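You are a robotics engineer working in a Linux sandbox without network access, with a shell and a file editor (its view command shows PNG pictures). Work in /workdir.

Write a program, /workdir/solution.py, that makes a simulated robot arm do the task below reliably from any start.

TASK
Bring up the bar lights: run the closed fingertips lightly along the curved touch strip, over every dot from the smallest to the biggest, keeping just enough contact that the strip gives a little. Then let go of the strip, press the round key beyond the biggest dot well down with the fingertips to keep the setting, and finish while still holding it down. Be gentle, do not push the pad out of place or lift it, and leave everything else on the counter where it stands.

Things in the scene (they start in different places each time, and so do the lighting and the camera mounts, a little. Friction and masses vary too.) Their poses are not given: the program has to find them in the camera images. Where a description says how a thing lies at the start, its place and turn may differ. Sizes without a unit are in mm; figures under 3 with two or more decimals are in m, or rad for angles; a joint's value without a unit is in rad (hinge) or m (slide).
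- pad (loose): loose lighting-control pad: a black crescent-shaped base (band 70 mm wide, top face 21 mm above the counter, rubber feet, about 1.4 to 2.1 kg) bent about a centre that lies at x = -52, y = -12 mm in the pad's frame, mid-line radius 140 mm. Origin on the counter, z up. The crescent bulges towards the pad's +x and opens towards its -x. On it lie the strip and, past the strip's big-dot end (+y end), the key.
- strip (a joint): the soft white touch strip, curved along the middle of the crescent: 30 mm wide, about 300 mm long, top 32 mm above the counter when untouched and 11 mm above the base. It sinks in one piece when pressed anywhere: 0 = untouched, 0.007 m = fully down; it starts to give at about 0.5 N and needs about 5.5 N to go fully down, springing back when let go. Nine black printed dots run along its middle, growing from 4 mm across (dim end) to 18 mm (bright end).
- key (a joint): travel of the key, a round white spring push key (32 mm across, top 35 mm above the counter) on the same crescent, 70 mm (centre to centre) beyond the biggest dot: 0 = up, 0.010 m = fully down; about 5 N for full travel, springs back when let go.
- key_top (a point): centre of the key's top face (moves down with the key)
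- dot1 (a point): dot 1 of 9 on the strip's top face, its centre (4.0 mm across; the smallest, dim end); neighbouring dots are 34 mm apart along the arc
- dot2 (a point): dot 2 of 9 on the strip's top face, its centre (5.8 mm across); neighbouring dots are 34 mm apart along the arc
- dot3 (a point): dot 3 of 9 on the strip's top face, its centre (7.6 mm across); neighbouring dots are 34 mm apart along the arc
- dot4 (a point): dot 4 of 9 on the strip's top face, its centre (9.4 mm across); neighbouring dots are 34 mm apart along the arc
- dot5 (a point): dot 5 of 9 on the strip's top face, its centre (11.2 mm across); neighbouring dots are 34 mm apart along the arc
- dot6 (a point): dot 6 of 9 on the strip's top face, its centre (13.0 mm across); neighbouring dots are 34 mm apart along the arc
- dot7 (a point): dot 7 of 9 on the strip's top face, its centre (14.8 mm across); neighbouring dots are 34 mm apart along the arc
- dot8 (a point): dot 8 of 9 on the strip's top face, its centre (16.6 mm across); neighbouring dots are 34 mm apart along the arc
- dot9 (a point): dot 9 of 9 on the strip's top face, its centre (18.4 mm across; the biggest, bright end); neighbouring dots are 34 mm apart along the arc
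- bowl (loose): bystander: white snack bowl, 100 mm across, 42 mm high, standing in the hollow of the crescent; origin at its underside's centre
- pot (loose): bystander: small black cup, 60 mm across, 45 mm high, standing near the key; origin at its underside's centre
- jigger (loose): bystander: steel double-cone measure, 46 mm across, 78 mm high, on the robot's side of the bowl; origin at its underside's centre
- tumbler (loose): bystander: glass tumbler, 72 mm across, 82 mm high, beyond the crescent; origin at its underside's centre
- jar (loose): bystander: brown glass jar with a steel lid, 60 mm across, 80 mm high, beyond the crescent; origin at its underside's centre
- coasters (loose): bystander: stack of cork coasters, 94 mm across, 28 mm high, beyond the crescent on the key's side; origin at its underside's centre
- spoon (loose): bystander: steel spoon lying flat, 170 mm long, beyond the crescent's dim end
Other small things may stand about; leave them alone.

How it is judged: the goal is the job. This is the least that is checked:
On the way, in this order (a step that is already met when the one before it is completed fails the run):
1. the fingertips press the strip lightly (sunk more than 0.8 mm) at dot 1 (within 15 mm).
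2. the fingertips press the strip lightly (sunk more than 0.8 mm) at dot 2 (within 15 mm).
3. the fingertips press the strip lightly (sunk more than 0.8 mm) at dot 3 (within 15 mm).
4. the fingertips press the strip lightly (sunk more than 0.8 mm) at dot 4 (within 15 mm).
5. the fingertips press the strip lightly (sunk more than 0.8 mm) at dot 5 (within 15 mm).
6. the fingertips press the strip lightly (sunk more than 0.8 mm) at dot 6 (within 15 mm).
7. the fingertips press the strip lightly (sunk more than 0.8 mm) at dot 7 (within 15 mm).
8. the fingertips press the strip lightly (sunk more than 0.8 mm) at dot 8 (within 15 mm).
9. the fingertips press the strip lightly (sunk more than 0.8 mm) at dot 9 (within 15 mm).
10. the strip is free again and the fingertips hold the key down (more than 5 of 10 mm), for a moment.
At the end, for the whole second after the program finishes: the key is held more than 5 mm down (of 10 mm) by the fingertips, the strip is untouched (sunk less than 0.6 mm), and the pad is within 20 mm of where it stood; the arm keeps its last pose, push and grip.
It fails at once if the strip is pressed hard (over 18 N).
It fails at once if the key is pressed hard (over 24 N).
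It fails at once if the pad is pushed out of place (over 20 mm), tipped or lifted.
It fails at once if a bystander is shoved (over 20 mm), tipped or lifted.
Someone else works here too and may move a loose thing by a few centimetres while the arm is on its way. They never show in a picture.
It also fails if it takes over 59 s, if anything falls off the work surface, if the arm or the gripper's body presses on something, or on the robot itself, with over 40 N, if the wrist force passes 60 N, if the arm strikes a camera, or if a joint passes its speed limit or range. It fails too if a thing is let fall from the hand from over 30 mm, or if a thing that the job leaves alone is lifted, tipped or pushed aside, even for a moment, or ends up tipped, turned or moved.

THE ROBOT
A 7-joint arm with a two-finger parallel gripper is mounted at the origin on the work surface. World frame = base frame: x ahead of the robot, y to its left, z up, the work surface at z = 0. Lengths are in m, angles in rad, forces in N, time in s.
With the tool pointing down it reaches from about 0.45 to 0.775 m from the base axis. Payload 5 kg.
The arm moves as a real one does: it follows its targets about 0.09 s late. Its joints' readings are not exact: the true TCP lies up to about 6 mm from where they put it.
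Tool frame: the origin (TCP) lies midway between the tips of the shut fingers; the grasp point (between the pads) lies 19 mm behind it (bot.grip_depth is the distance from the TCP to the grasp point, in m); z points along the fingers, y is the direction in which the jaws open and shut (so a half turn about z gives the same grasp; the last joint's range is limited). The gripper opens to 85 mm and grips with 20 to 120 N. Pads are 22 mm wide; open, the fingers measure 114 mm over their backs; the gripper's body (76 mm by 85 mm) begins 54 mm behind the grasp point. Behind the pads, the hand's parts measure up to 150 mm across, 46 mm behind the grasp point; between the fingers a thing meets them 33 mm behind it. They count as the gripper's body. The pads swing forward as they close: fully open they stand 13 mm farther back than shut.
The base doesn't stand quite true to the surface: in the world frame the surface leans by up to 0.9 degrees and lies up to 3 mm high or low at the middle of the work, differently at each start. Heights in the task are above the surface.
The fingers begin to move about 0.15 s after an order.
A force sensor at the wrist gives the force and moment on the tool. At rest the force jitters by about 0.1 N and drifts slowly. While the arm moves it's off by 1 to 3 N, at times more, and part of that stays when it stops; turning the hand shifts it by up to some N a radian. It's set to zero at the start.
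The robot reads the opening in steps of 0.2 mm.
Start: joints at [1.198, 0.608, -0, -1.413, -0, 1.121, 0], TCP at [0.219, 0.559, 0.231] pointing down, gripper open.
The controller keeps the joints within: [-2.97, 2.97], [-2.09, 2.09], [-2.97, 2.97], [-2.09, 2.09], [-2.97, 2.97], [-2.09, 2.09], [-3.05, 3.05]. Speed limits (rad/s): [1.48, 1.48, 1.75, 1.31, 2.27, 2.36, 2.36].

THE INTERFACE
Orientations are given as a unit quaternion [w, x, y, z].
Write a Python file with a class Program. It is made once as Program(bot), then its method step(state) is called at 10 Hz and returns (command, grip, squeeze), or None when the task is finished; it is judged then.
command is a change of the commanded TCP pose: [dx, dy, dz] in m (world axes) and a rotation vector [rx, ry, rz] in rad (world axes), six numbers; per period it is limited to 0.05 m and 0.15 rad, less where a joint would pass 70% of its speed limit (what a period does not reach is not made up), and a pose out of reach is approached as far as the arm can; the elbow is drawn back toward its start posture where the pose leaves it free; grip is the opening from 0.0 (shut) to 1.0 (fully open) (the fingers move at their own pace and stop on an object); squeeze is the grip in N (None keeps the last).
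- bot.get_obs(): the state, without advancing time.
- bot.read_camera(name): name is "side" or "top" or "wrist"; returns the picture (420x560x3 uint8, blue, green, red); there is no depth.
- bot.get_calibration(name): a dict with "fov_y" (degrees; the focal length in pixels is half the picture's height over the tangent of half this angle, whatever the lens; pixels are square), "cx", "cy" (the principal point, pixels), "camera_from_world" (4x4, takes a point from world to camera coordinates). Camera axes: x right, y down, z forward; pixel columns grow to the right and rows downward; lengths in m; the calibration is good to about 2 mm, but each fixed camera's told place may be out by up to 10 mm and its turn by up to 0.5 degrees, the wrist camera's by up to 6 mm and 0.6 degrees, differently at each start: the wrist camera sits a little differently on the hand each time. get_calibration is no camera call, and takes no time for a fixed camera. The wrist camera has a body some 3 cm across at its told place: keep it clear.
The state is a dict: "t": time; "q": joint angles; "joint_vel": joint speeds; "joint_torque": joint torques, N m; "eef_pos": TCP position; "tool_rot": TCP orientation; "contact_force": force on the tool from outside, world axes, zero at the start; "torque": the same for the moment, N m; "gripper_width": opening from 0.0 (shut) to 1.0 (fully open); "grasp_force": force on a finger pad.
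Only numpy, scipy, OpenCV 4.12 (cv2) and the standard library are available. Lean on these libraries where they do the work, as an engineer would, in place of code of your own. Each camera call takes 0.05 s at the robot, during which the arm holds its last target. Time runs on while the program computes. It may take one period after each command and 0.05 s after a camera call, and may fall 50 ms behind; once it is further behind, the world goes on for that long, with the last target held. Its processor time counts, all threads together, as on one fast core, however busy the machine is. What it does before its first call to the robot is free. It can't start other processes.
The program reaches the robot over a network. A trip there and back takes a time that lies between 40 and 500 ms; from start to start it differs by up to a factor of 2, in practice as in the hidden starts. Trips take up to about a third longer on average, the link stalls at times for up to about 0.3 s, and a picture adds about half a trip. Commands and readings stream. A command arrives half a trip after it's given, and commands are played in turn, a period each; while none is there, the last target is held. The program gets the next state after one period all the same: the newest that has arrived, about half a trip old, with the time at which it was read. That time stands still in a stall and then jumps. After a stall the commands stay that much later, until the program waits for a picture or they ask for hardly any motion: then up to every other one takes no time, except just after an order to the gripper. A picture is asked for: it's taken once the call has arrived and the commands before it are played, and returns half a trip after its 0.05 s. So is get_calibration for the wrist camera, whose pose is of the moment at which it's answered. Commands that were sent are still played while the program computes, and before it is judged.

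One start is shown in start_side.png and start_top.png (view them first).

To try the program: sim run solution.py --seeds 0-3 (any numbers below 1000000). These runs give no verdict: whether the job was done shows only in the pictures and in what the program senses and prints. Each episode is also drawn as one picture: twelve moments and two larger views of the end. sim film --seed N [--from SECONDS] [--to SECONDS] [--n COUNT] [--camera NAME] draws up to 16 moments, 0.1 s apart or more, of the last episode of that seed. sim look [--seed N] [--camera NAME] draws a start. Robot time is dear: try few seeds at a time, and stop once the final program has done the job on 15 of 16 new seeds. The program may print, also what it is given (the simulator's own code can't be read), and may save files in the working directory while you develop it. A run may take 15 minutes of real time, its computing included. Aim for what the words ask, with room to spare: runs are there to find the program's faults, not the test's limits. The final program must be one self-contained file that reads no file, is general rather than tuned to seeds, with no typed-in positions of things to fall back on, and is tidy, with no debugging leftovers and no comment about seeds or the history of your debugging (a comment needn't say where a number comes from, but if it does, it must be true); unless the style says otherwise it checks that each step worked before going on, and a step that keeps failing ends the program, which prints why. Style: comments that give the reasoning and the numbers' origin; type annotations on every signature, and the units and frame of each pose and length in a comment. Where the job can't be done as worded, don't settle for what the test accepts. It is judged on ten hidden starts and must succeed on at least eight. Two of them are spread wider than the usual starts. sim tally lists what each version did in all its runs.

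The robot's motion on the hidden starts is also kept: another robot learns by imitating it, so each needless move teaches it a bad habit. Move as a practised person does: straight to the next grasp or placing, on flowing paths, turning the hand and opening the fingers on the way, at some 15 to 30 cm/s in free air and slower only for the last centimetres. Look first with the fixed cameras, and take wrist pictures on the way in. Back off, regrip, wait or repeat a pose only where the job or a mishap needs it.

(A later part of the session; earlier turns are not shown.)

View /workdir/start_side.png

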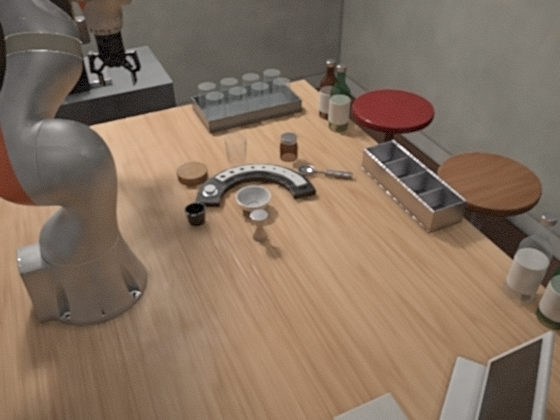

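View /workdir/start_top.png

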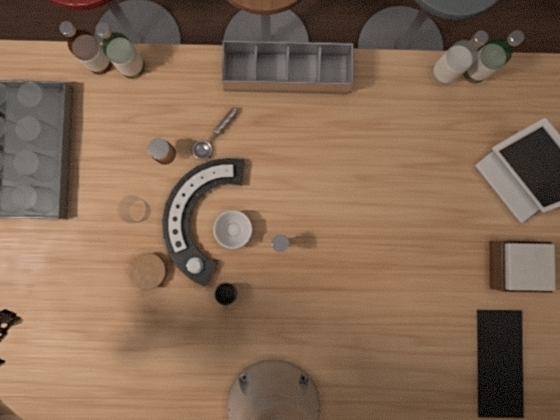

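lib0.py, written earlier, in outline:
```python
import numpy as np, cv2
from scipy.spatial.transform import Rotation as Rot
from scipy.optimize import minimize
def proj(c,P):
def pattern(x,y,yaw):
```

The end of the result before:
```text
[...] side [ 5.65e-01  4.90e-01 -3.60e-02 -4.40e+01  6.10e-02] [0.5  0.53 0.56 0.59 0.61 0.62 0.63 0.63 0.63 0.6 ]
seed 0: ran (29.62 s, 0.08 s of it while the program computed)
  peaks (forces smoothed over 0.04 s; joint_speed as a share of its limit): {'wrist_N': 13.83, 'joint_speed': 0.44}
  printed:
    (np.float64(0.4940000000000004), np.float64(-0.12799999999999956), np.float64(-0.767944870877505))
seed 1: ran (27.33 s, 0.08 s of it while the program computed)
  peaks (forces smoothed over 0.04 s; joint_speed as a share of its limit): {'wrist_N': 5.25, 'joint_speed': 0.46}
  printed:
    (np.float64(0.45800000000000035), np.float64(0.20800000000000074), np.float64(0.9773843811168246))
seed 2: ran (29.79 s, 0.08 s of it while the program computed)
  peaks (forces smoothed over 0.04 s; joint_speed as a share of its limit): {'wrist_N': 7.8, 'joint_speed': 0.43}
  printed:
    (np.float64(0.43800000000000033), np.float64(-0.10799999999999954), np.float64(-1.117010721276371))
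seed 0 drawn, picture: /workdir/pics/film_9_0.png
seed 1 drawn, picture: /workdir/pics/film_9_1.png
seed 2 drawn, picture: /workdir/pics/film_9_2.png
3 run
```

```bash
cd /workdir; python3 -c "import matplotlib; print(1)"; cat > v2.py <<'E'
import pickle,glob,cv2,numpy as np
def plot(t,ys,lo,hi,W=1600,H=260,step=1):
    im=np.full((H,W,3),255,np.uint8); t=np.array(t); X=(t/t.max()*(W-1))
    for v in np.arange(np.ceil(lo/step)*step,hi,step):
        y=int((hi-v)/(hi-lo)*H); cv2.line(im,(0,y),(W,y),(220,220,220)); cv2.putText(im,'%g'%v,(0,y),0,.4,(0,0,0))
    for v in range(int(t.max())+1):
        x=int(v/t.max()*W); cv2.line(im,(x,0),(x,H),(235,235,235)); cv2.putText(im,'%d'%v,(x,H-3),0,.4,(0,0,0))
    for y,c in zip(ys,[(0,0,255),(0,160,0),(255,0,0),(0,0,0),(200,0,200),(0,180,220),(200,200,0)]):
        cv2.polylines(im,[np.c_[X,(hi-np.array(y))/(hi-lo)*H].astype(np.int32)],0,c,1,cv2.LINE_AA)
    im[-1]=0
    return im
if __name__=='__main__':
  ims=[]
  for f in sorted(glob.glob('d/q_*.pkl')):
    log,pics,pad=pickle.load(open(f,'rb'))
    t=[l[1]['t'] for l in log]; F=np.array([l[1]['contact_force'] for l in log]); P=np.array([l[1]['eef_pos'] for l in log])
    ims+=[plot(t,F.T,-5,8,H=340),plot(t,np.gradient(P,axis=0).T*1000,-25,25,H=120,step=10)]
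    w=[p[2] for p in pics][1::2][:6]+[p[2] for p in pics][-3:]
    cv2.imwrite(f[:-4]+'.png',np.vstack([np.hstack(w[i:i+3]) for i in (0,3,6)]))
    for l in log[-24:]: print(round(l[1]['t'],3),(l[2][2]*1000).round(1),(l[1]['eef_pos']-[*l[2][:2],0]).round(4)*1000,l[1]['contact_force'].round(2))
    print()
  cv2.imwrite('d/a.png',np.vstack(ims))
E
python3 v2.py; ls d
```

View /workdir/d/a.png

View /workdir/d/q_494.png

```text
25.767 39.0 [ 0.  -0.  42.3] [-0.18 -0.22  0.09]
25.867 38.0 [ 0.  -0.  41.3] [ 0.12 -0.17 -0.02]
25.967 37.0 [ 0.  -0.  40.3] [-0.46 -0.27  0.3 ]
26.067 36.0 [ 0.   0.  39.3] [-0.12 -0.1   0.33]
26.167 35.0 [ 0.  -0.  38.3] [-0.06 -0.65 -0.12]
26.267 34.0 [ 0.  -0.  37.3] [-0.74 -0.33 -0.22]
26.367 33.0 [ 0.  -0.  36.3] [-0.67 -0.35 -0.47]
26.367 32.0 [ 0.  -0.  36.3] [-0.67 -0.35 -0.47]
26.567 31.0 [-0.   0.  34.3] [-0.59 -1.04 -0.52]
26.667 30.0 [ 0.  -0.  33.7] [-0.46 -0.86  0.15]
26.767 29.0 [ 0.  -0.  32.8] [-0.56 -0.77  0.44]
26.867 28.0 [ 0.  -0.  31.8] [-0.56 -0.53  0.14]
26.967 27.0 [ 0.  -0.  30.8] [-0.68 -0.29  0.96]
27.067 26.0 [ 0.  -0.  29.8] [-0.7   0.04  1.62]
27.167 25.0 [ 0.   0.  28.8] [-0.37 -0.1   2.4 ]
27.267 24.0 [ 0.   0.  27.8] [-0.71  0.32  3.  ]
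27.367 24.0 [ 0.   0.  26.8] [-1.23  0.96  3.95]
27.475 24.0 [ 0.   0.  25.7] [-0.65  0.32  4.3 ]
27.567 24.0 [ 0.   0.  24.8] [-0.67  0.14  4.92]
27.667 24.0 [ 0.1  0.  24.2] [-0.53  0.69  6.55]
27.767 24.0 [ 0.1  0.  24.1] [-1.18  0.72  7.79]
27.867 24.0 [ 0.1 -0.  24.1] [-0.89  1.03  8.01]
27.967 24.0 [ 0.1  0.  24.1] [-1.02  1.12  8.17]
28.067 24.0 [ 0.1 -0.  24.1] [-1.13  0.87  8.06]

25.617 43.0 [-0.  -0.  46.9] [ 0.74 -1.4  -0.06]
25.717 42.0 [-0.  -0.  45.9] [-0.02 -0.87  0.25]
25.817 41.0 [-0.  -0.  44.9] [ 0.08 -1.26  0.29]
25.917 40.0 [-0.  -0.  43.9] [ 0.49 -1.05 -0.05]
26.017 39.0 [ 0.  -0.  42.9] [ 0.41 -1.2   0.47]
26.117 38.0 [-0.  -0.  41.9] [ 0.53 -1.45  0.31]
26.217 37.0 [ 0.  -0.  40.9] [ 0.12 -1.23 -0.33]
26.317 36.0 [-0.  -0.  39.9] [ 0.27 -1.51 -0.25]
26.417 35.0 [-0.  -0.  38.9] [ 0.35 -1.61 -0.1 ]
26.517 34.0 [-0.  -0.  37.9] [ 0.13 -1.06 -0.01]
26.617 33.0 [-0.  -0.  36.9] [ 0.15 -1.37 -0.33]
26.717 32.0 [ 0.  -0.  35.9] [ 0.37 -1.33 -0.22]
26.817 31.0 [ 0. -0. 35.] [ 0.3  -1.42  1.26]
26.917 30.0 [ 0. -0. 34.] [ 0.14 -1.1   1.63]
26.917 29.0 [ 0. -0. 34.] [ 0.14 -1.1   1.63]
26.917 28.0 [ 0. -0. 34.] [ 0.14 -1.1   1.63]
27.217 28.0 [ 0.  -0.  31.1] [-0.08 -0.49  3.69]
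27.317 28.0 [ 0.  -0.  30.3] [ 0.05 -0.34  4.05]
27.417 28.0 [ 0.  -0.  29.3] [-0.11 -0.36  5.35]
27.517 28.0 [ 0.1 -0.  28.4] [-0.94  0.06 11.05]
27.617 28.0 [ 0.1 -0.  28.3] [-2.13  0.55 13.61]
27.717 28.0 [ 0.1 -0.  28.3] [-2.01  0.46 13.47]
27.817 28.0 [ 0.1 -0.  28.3] [-1.95  0.44 13.73]
27.917 28.0 [ 0.1 -0.  28.3] [-2.12  0.37 13.79]

23.4 43.0 [ 0.  -0.  45.4] [ 0.14 -0.13  0.08]
23.5 42.0 [ 0.   0.  44.4] [-0.22  0.25  0.15]
23.6 41.0 [ 0.  -0.  43.4] [0.1  0.2  0.22]
23.7 40.0 [ 0.  -0.  42.4] [ 0.23  0.36 -0.15]
23.8 39.0 [ 0.   0.  41.4] [ 0.2  -0.03  0.12]
23.9 38.0 [ 0.   0.  40.4] [ 0.18 -0.1   0.15]
24.0 37.0 [-0.   0.  39.4] [0.16 0.76 0.13]
24.1 36.0 [ 0.   0.  38.4] [-0.42 -0.33  0.08]
24.192 35.0 [-0.  -0.  37.5] [-0.13  0.12  0.44]
24.292 34.0 [-0.   0.  36.5] [-0.05  0.01  0.33]
24.392 33.0 [ 0.   0.  35.5] [-0.35  0.18 -0.01]
24.492 32.0 [ 0.   0.  34.5] [0.3  0.39 0.49]
24.6 31.0 [ 0.   0.  33.5] [-0.34  0.07  1.25]
24.7 30.0 [ 0.   0.  32.5] [-0.47  0.45  2.23]
24.8 29.0 [ 0.   0.  31.5] [-0.78  0.19  2.63]
24.9 28.0 [ 0.   0.  30.5] [-0.84 -0.05  3.21]
24.992 28.0 [ 0.   0.  29.6] [-0.87 -0.04  3.75]
25.1 28.0 [ 0.   0.  28.6] [-0.88 -0.15  4.59]
25.2 28.0 [ 0.   0.  28.2] [-1.11 -0.12  5.16]
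25.3 28.0 [ 0.   0.  28.1] [-1.33 -0.04  5.28]
25.4 28.0 [ 0.   0.  28.1] [-1.25 -0.06  5.43]
25.5 28.0 [ 0.   0.  28.1] [-1.36 -0.26  5.22]
25.592 28.0 [ 0.   0.  28.1] [-1.45  0.03  5.35]
25.7 28.0 [ 0.   0.  28.1] [-1.22 -0.14  5.32]

a.png
b.png
c.png
p_1799188118703.pkl
p_1799188118740.pkl
p_1799188118775.pkl
p_1799188121592.pkl
p_1799188121707.pkl
q_107.pkl
q_107.png
q_127.pkl
q_127.png
q_208.pkl
q_208.png
Traceback (most recent call last):
  File "<string>", line 1, in <module>
    import matplotlib; print(1)
    ^^^^^^^^^^^^^^^^^
ModuleNotFoundError: No module named 'matplotlib'
```

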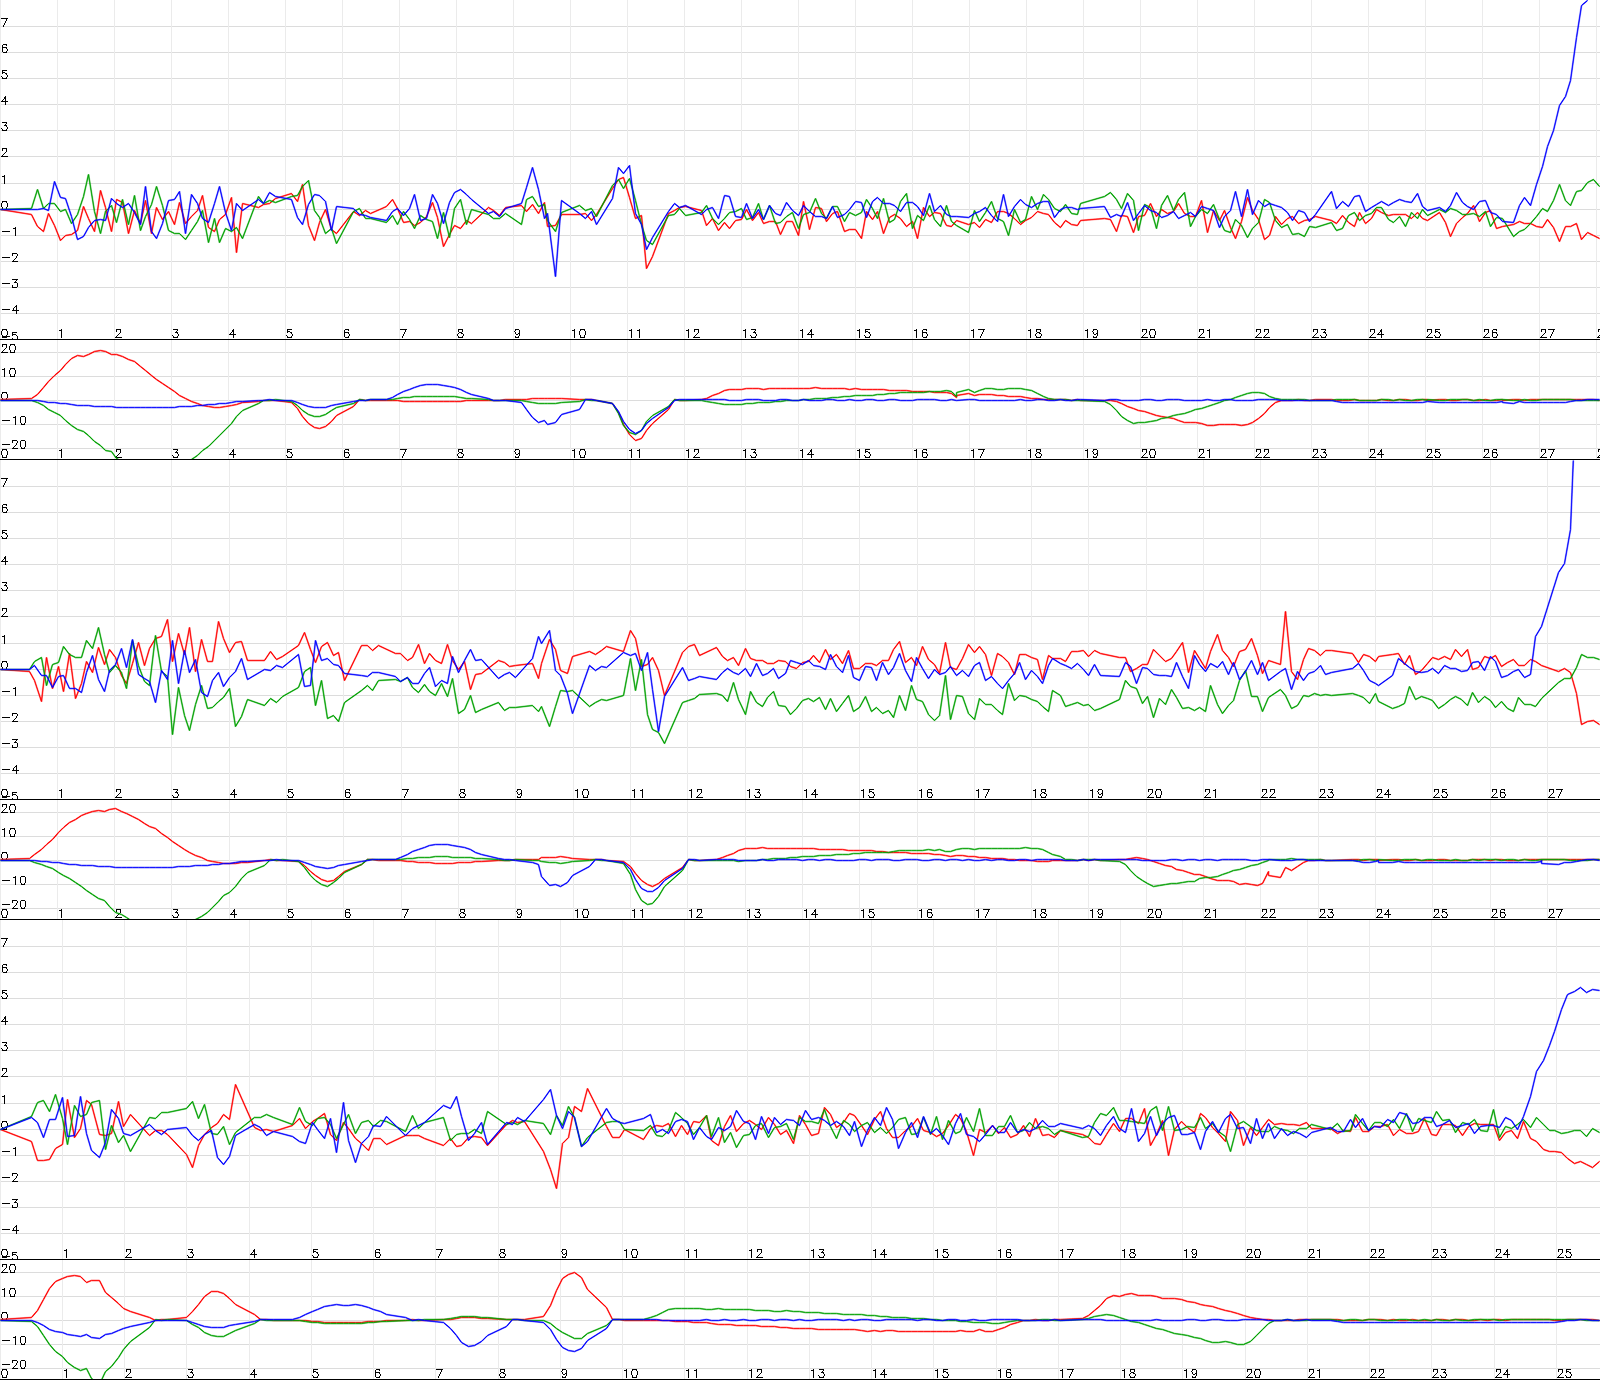

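```text
The path /workdir/d/q_494.png does not exist. Please provide a valid path.
```

View /workdir/d/q_127.png

View /workdir/d/q_208.png

View /workdir/pics/film_9_2.png

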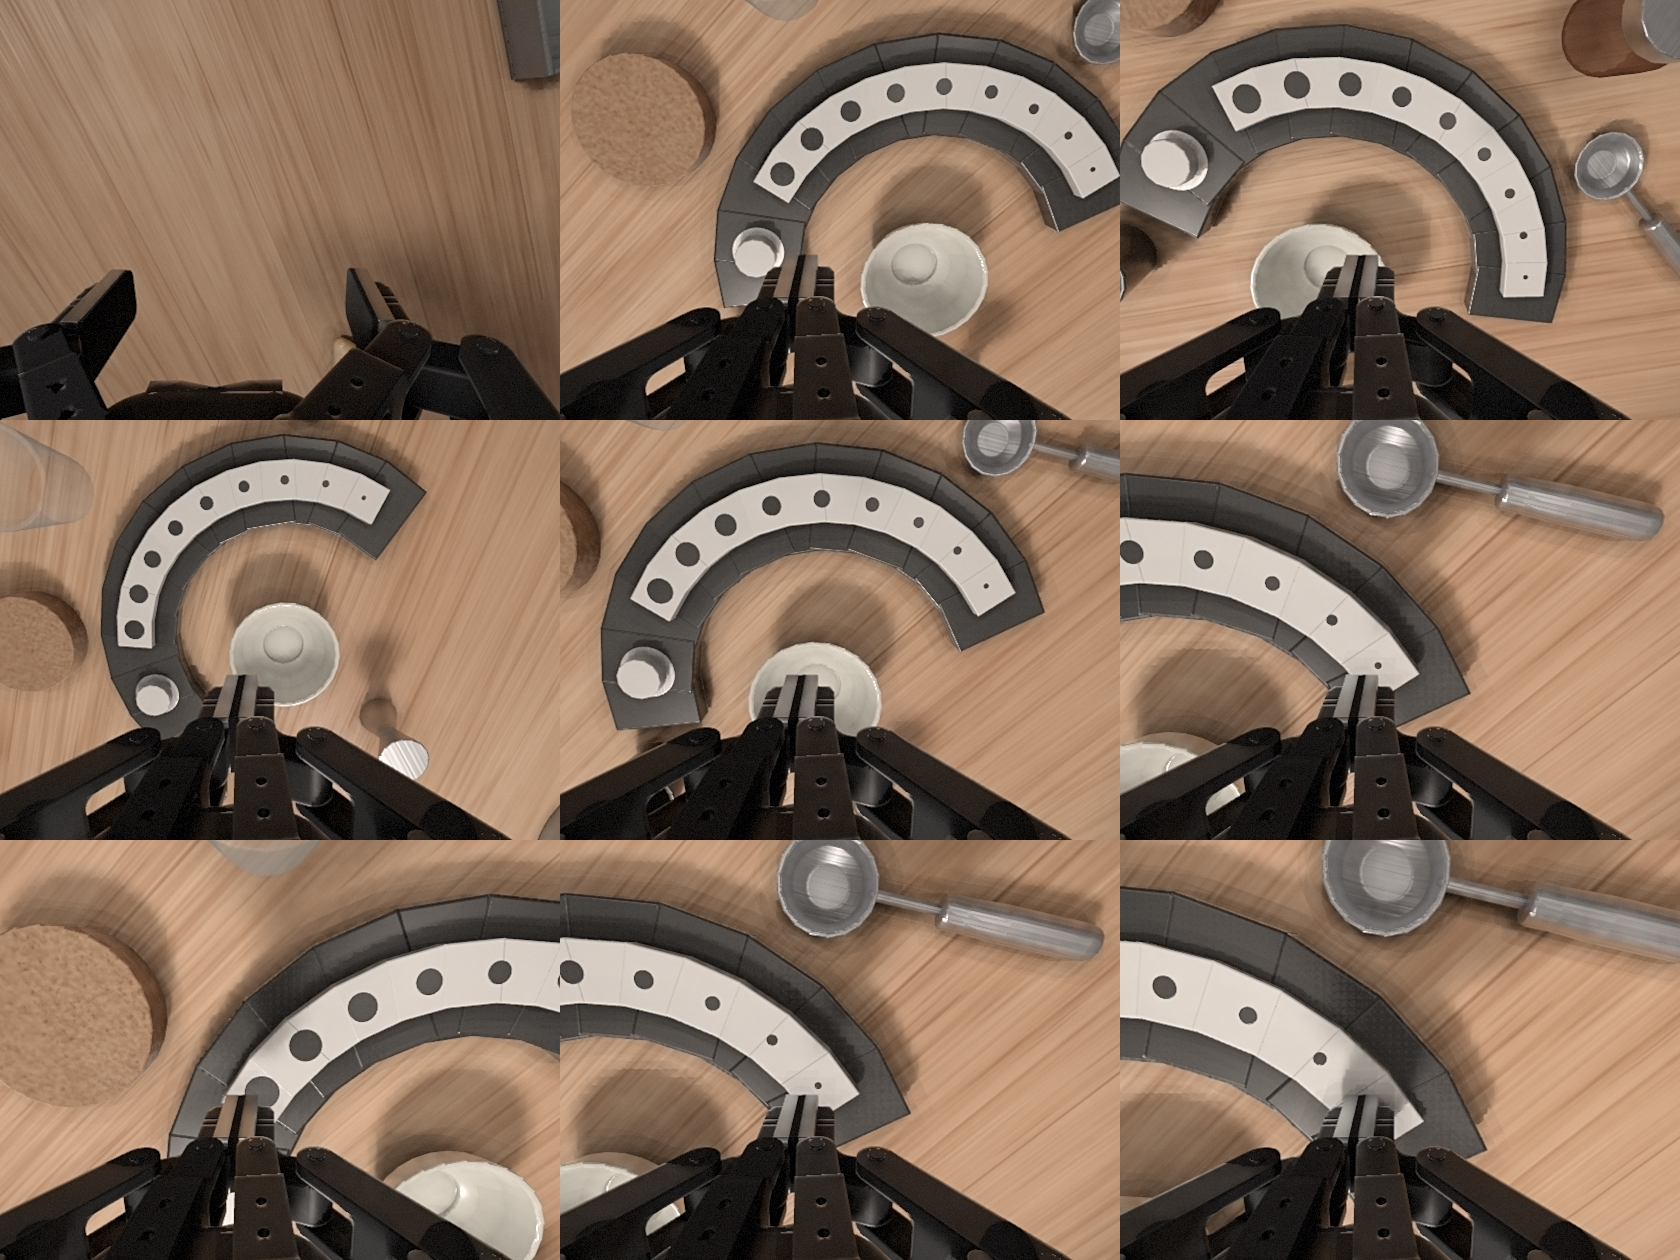

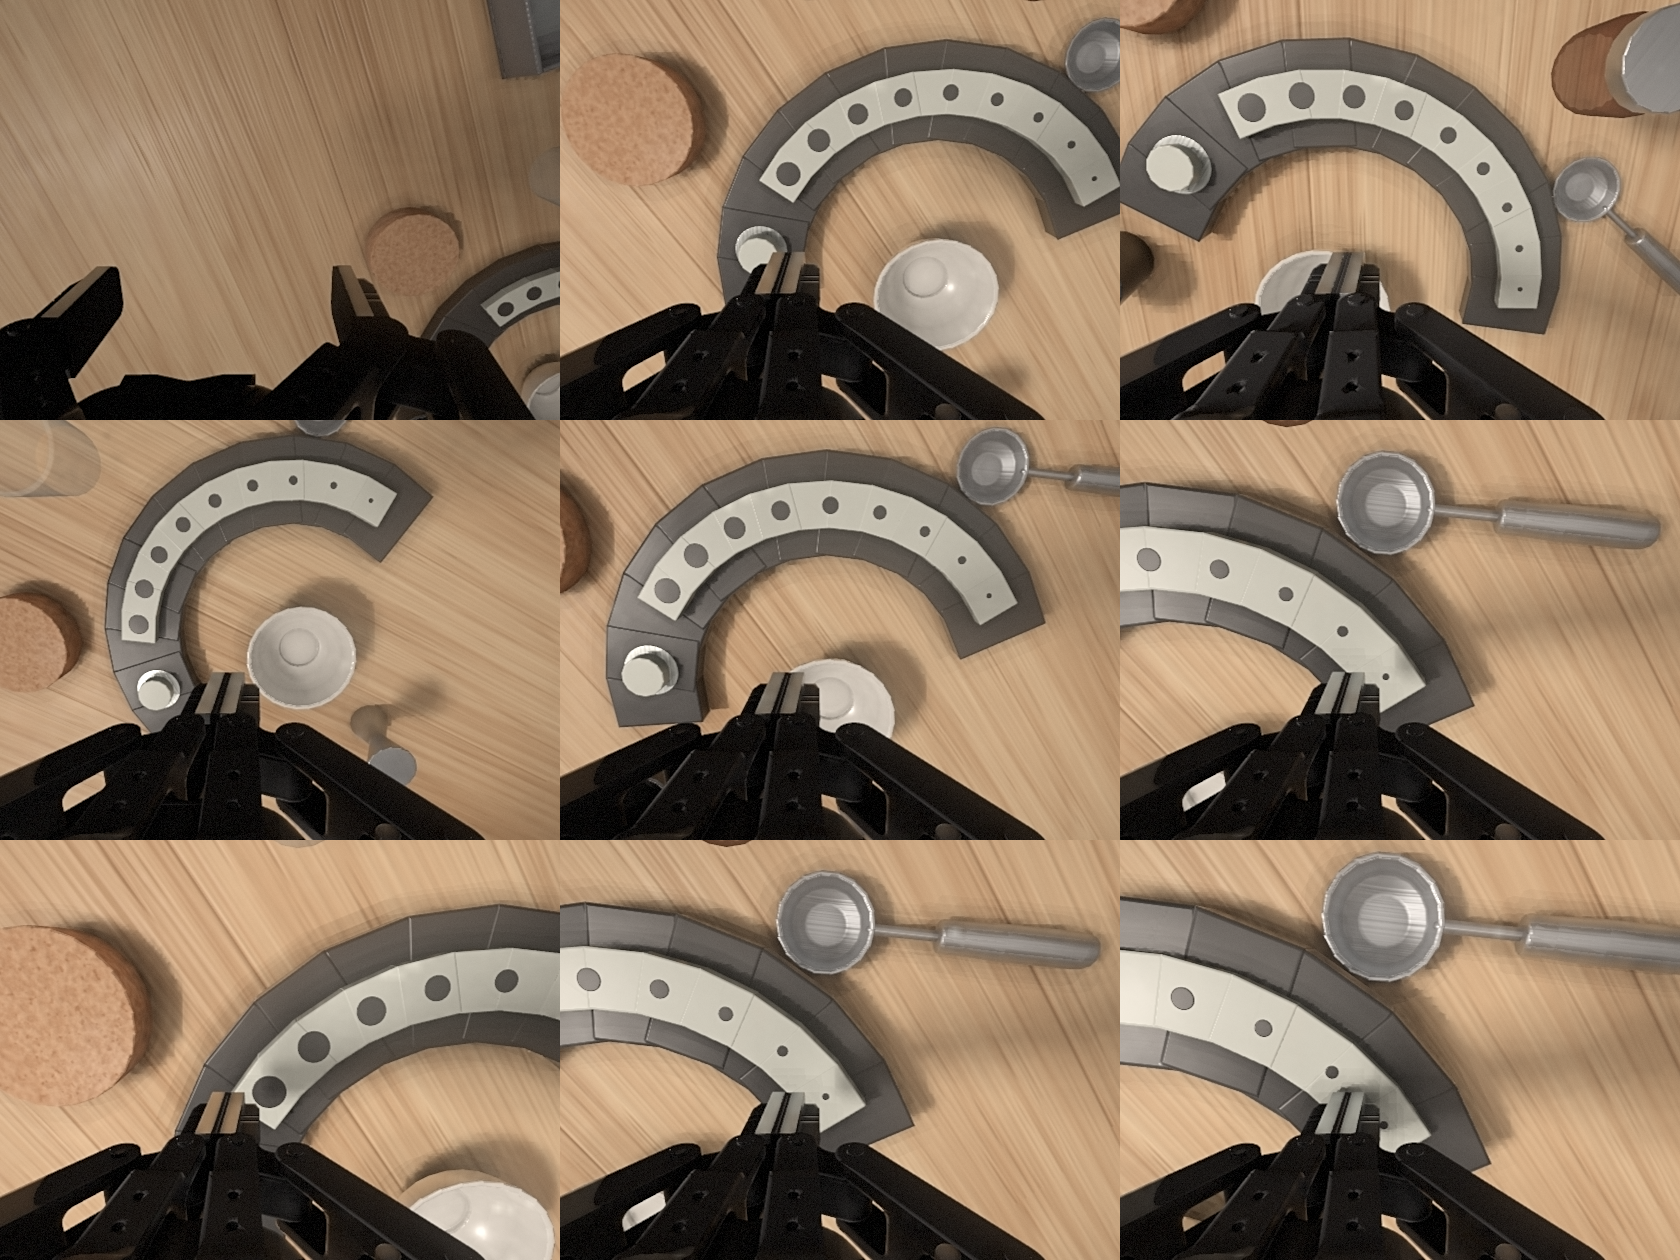

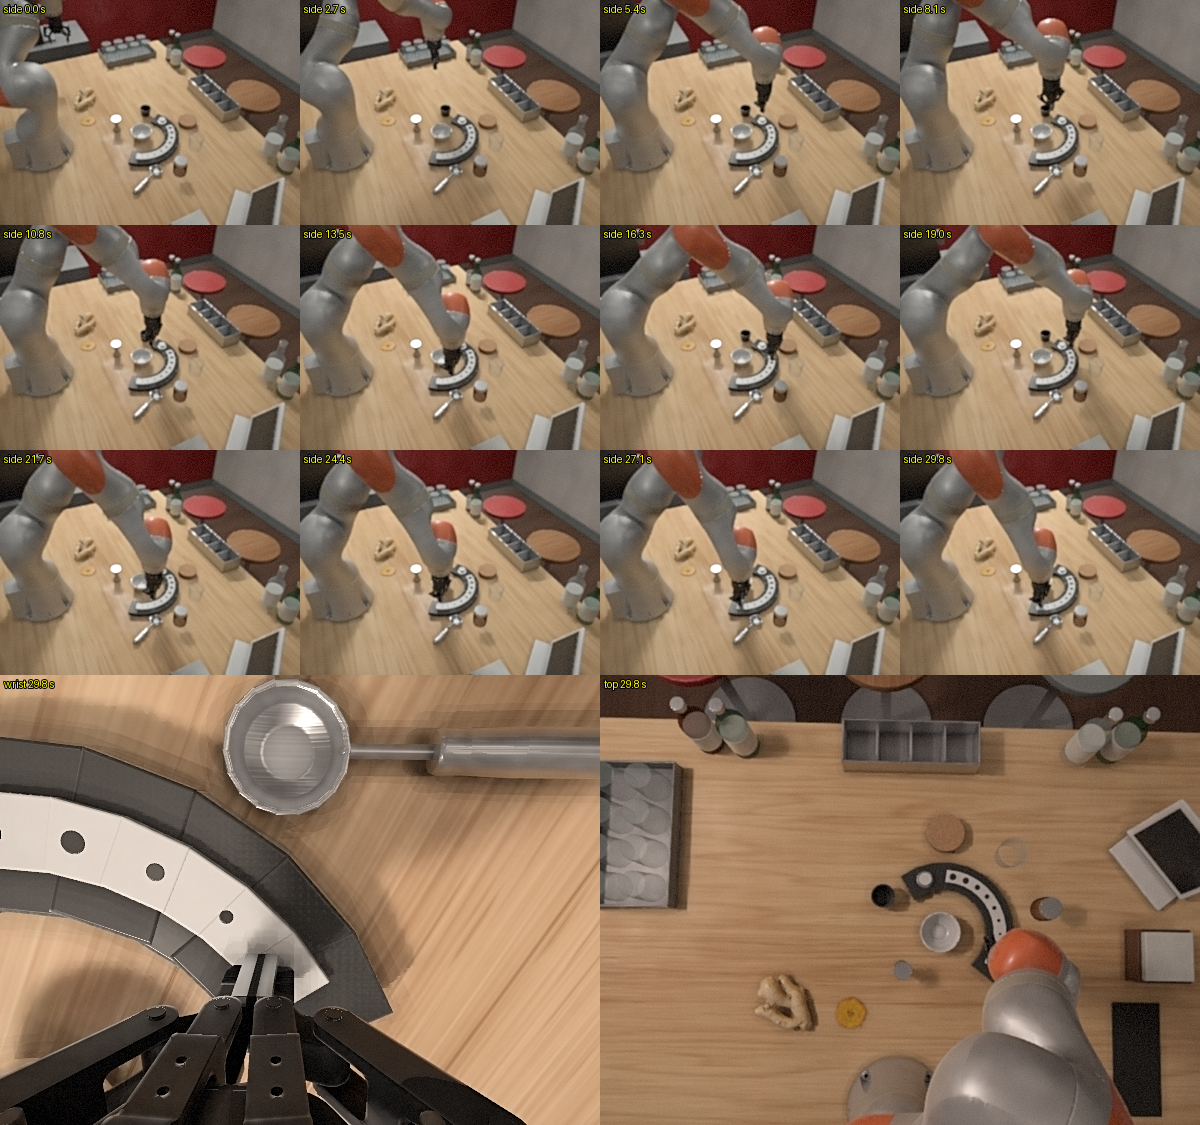

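```bash
cd /workdir; cat > cal.py <<'E'
import pickle,glob,cv2,numpy as np
from lib0 import *
from scipy.optimize import least_squares
np.set_printoptions(precision=3,suppress=True,linewidth=170)
def blobs(img):
    g=cv2.GaussianBlur(cv2.cvtColor(img,cv2.COLOR_BGR2GRAY).astype(np.float32),(0,0),.6)
    r=g/(cv2.morphologyEx(g,cv2.MORPH_CLOSE,np.ones((45,45)))+1)
    cs,_=cv2.findContours((r<.72).astype(np.uint8),cv2.RETR_LIST,cv2.CHAIN_APPROX_NONE); out=[]
    for c in cs:
        A=cv2.contourArea(c)
        if 3<A<1500 and 4*np.pi*A/cv2.arcLength(c,1)**2>.75:
            m=np.zeros(g.shape,np.uint8); cv2.drawContours(m,[c],0,1,-1); m2=cv2.dilate(m,np.ones((5,5))); m3=cv2.dilate(m2,np.ones((5,5)))
            hi=np.median(g[m3>m2]); lo=np.percentile(g[m>0],30)
            if lo>.8*hi: continue
            w=np.clip(((hi-g)/(hi-lo)-.25)*2,0,1)*m2; M=cv2.moments(w); out.append((M['m10']/M['m00'],M['m01']/M['m00']))
    return np.array(out)
D=[]
for f in sorted(glob.glob('d/q_*.pkl')):
    log,pics,pad=pickle.load(open(f,'rb')); V=[]
    for k,(tag,n,img,c,st) in enumerate(pics):
        if n!='wrist': continue
        T=np.eye(4); T[:3,:3]=Rot.from_quat(st['tool_rot'],scalar_first=True).as_matrix(); T[:3,3]=st['eef_pos']
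        H=np.linalg.inv(c['camera_from_world']@T)
        if k==1: print(H)
        if k<2 or tag=='down' or (k%2==0 and tag!='air'): continue
        P=np.c_[pad[0]+R*np.cos(pad[2]+DOT_A),pad[1]+R*np.sin(pad[2]+DOT_A),[.032]*9]; uv=proj(c,P); b=blobs(img)
        d=np.linalg.norm(uv[:,None]-b,axis=2); ok=(d.min(1)<(28 if tag in('air','m4') else 18))&(b[d.argmin(1),0]>22)
        V.append((c,np.where(ok)[0],b[d.argmin(1)][ok]))
    D.append((pad,V,pics,H))
    def res(x,V=V):
        o=[]
        for c,i,uv in V:
            a=DOT_A[i]*(1+x[14])
            P=Rot.from_rotvec([x[3],x[4],0]).apply(np.c_[R*np.cos(a+x[5]),R*np.sin(a+x[5]),0*a])+x[:3]
            T=c['camera_from_world']; p=Rot.from_rotvec(x[9:12]).apply(P@T[:3,:3].T+T[:3,3]-x[6:9]); q=p[:,:2]/p[:,2:]
            r2=(q*q).sum(1,keepdims=True); F=210/np.tan(np.radians(c['fov_y'])/2)*(1+x[13])
            o.append((q*(1+x[12]*r2+x[15]*r2*r2)*F+[c['cx'],c['cy']]-uv).ravel())
        return np.concatenate(o)
    for free in ([],[12],[12,14],[12,13,14],[12,13,14,15]):
        x0=np.zeros(16); x0[:3]=pad[0],pad[1],.032; x0[5]=pad[2]; w=np.ones(16)*1e6; w[:12]=0; w[free]=0
        s=least_squares(lambda x:np.r_[res(x),x*w],x0,loss='soft_l1',f_scale=.3,x_scale=.01); x=s.x
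        print(len(res(x)),'med %.2f rms %.2f'%(np.median(abs(res(x))),res(x).std()),x[:3]*1000,np.degrees(x[3:6]),x[6:9]*1000,np.degrees(x[9:12]),x[12:])
im=[]
for pad,V,pics,H in D:
    row=[]
    for k in (3,7,9,11,14):
        t=cv2.resize(pics[k][2][235:315,195:285],None,fx=4,fy=4,interpolation=cv2.INTER_CUBIC)
        c=dict(pics[k][3],camera_from_world=np.linalg.inv(H))
        for p in proj(c,np.array([[.011,0,0],[.011,0,-.0375]])): cv2.circle(t,tuple(((p-[194.5,234.5])*4).astype(int)),3,(0,0,255),-1)
        row.append(t)
    im.append(np.hstack(row))
cv2.imwrite('d/a.png',np.vstack(im))
E
python3 cal.py
```

View /workdir/d/a.png

```text
[[ 0.001 -0.962 -0.274  0.071]
 [ 1.     0.001  0.001  0.018]
 [-0.001 -0.274  0.962 -0.143]
 [ 0.     0.     0.     1.   ]]
78 med 0.42 rms 0.84 [  429.942  -111.045 40278.296] [ -1.468  -1.391 -63.865] [    23.451  11031.134 -38710.583] [0.066 0.719 0.562] [-0. -0. -0. -0.]
78 med 0.40 rms 0.79 [  429.935  -110.907 18495.094] [ -1.861  -1.492 -63.846] [    10.52    5060.567 -17761.71 ] [-0.048  0.616  0.537] [-0.012 -0.    -0.     0.   ]
78 med 0.08 rms 0.12 [  429.434  -110.346 25788.093] [  0.205  -0.554 -63.869] [    13.377   7058.952 -24770.253] [-0.151  0.354  0.523] [-0.003 -0.    -0.012  0.   ]
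78 med 0.07 rms 0.11 [  429.476  -110.56  22831.754] [  0.455  -0.475 -63.871] [    11.812   6248.039 -21925.79 ] [-0.102  0.372  0.527] [-0.003 -0.005 -0.011  0.   ]
78 med 0.06 rms 0.11 [  429.468  -110.557 22601.78 ] [  0.434  -0.483 -63.87 ] [    11.686   6185.028 -21704.68 ] [-0.105  0.372  0.526] [-0.005 -0.004 -0.011  0.003]
[[ 0.001 -0.962 -0.274  0.071]
 [ 1.     0.001  0.001  0.018]
 [-0.001 -0.274  0.962 -0.143]
 [ 0.     0.     0.     1.   ]]
96 med 0.43 rms 0.82 [   488.548   -132.529 -28552.515] [ -1.327  -1.712 -43.176] [  -20.123 -7837.409 27489.407] [-0.284 -0.313  0.016] [-0. -0. -0.  0.]
96 med 0.43 rms 0.81 [   488.542   -132.538 -28854.817] [ -1.317  -1.705 -43.174] [  -20.274 -7920.284 27780.229] [-0.285 -0.309  0.015] [-0.002 -0.    -0.     0.   ]
96 med 0.08 rms 0.12 [ 487.133 -131.454 3881.098] [  0.16  -0.41 -43.22] [   -2.027  1053.667 -3695.498] [-0.417 -0.41  -0.088] [-0.006 -0.    -0.013  0.   ]
96 med 0.07 rms 0.10 [ 487.254 -131.642 3456.705] [  0.448  -0.211 -43.218] [   -2.125   936.666 -3285.493] [-0.333 -0.388 -0.079] [-0.004 -0.007 -0.012  0.   ]
96 med 0.06 rms 0.10 [ 487.251 -131.645 3405.822] [  0.439  -0.226 -43.218] [   -2.154   922.729 -3236.581] [-0.334 -0.389 -0.078] [-0.007 -0.006 -0.012  0.005]
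[[ 0.001 -0.962 -0.274  0.071]
 [ 1.     0.001  0.001  0.018]
 [-0.001 -0.274  0.962 -0.143]
 [ 0.     0.     0.     1.   ]]
24 med 0.10 rms 0.16 [  462.259   135.539 -6307.02 ] [  3.297 -27.629  38.196] [   27.735 -1553.613  6141.574] [-29.792  -0.928 -17.15 ] [ 0.  0. -0.  0.]
24 med 0.02 rms 0.03 [   475.064    149.037 -15679.077] [  7.65  -23.123  42.615] [   34.517 -4155.588 15119.021] [-24.17    1.053 -12.574] [ 0.337 -0.    -0.    -0.   ]
24 med 0.01 rms 0.03 [   471.269    144.671 -16889.193] [  6.242 -24.411  42.426] [   27.531 -4482.574 16295.561] [-25.224  -0.249 -13.083] [ 0.153  0.    -0.006  0.   ]
24 med 0.01 rms 0.03 [   466.576    145.451 -16971.851] [  5.134 -23.225  43.343] [   20.991 -4507.17  16364.086] [-23.553  -1.027 -12.427] [ 0.072  0.045 -0.006  0.   ]
24 med 0.01 rms 0.03 [   466.914    145.754 -17020.238] [  5.167 -23.073  43.478] [   21.169 -4521.712 16410.763] [-23.43   -1.014 -12.283] [ 0.064  0.044 -0.006  0.034]
```

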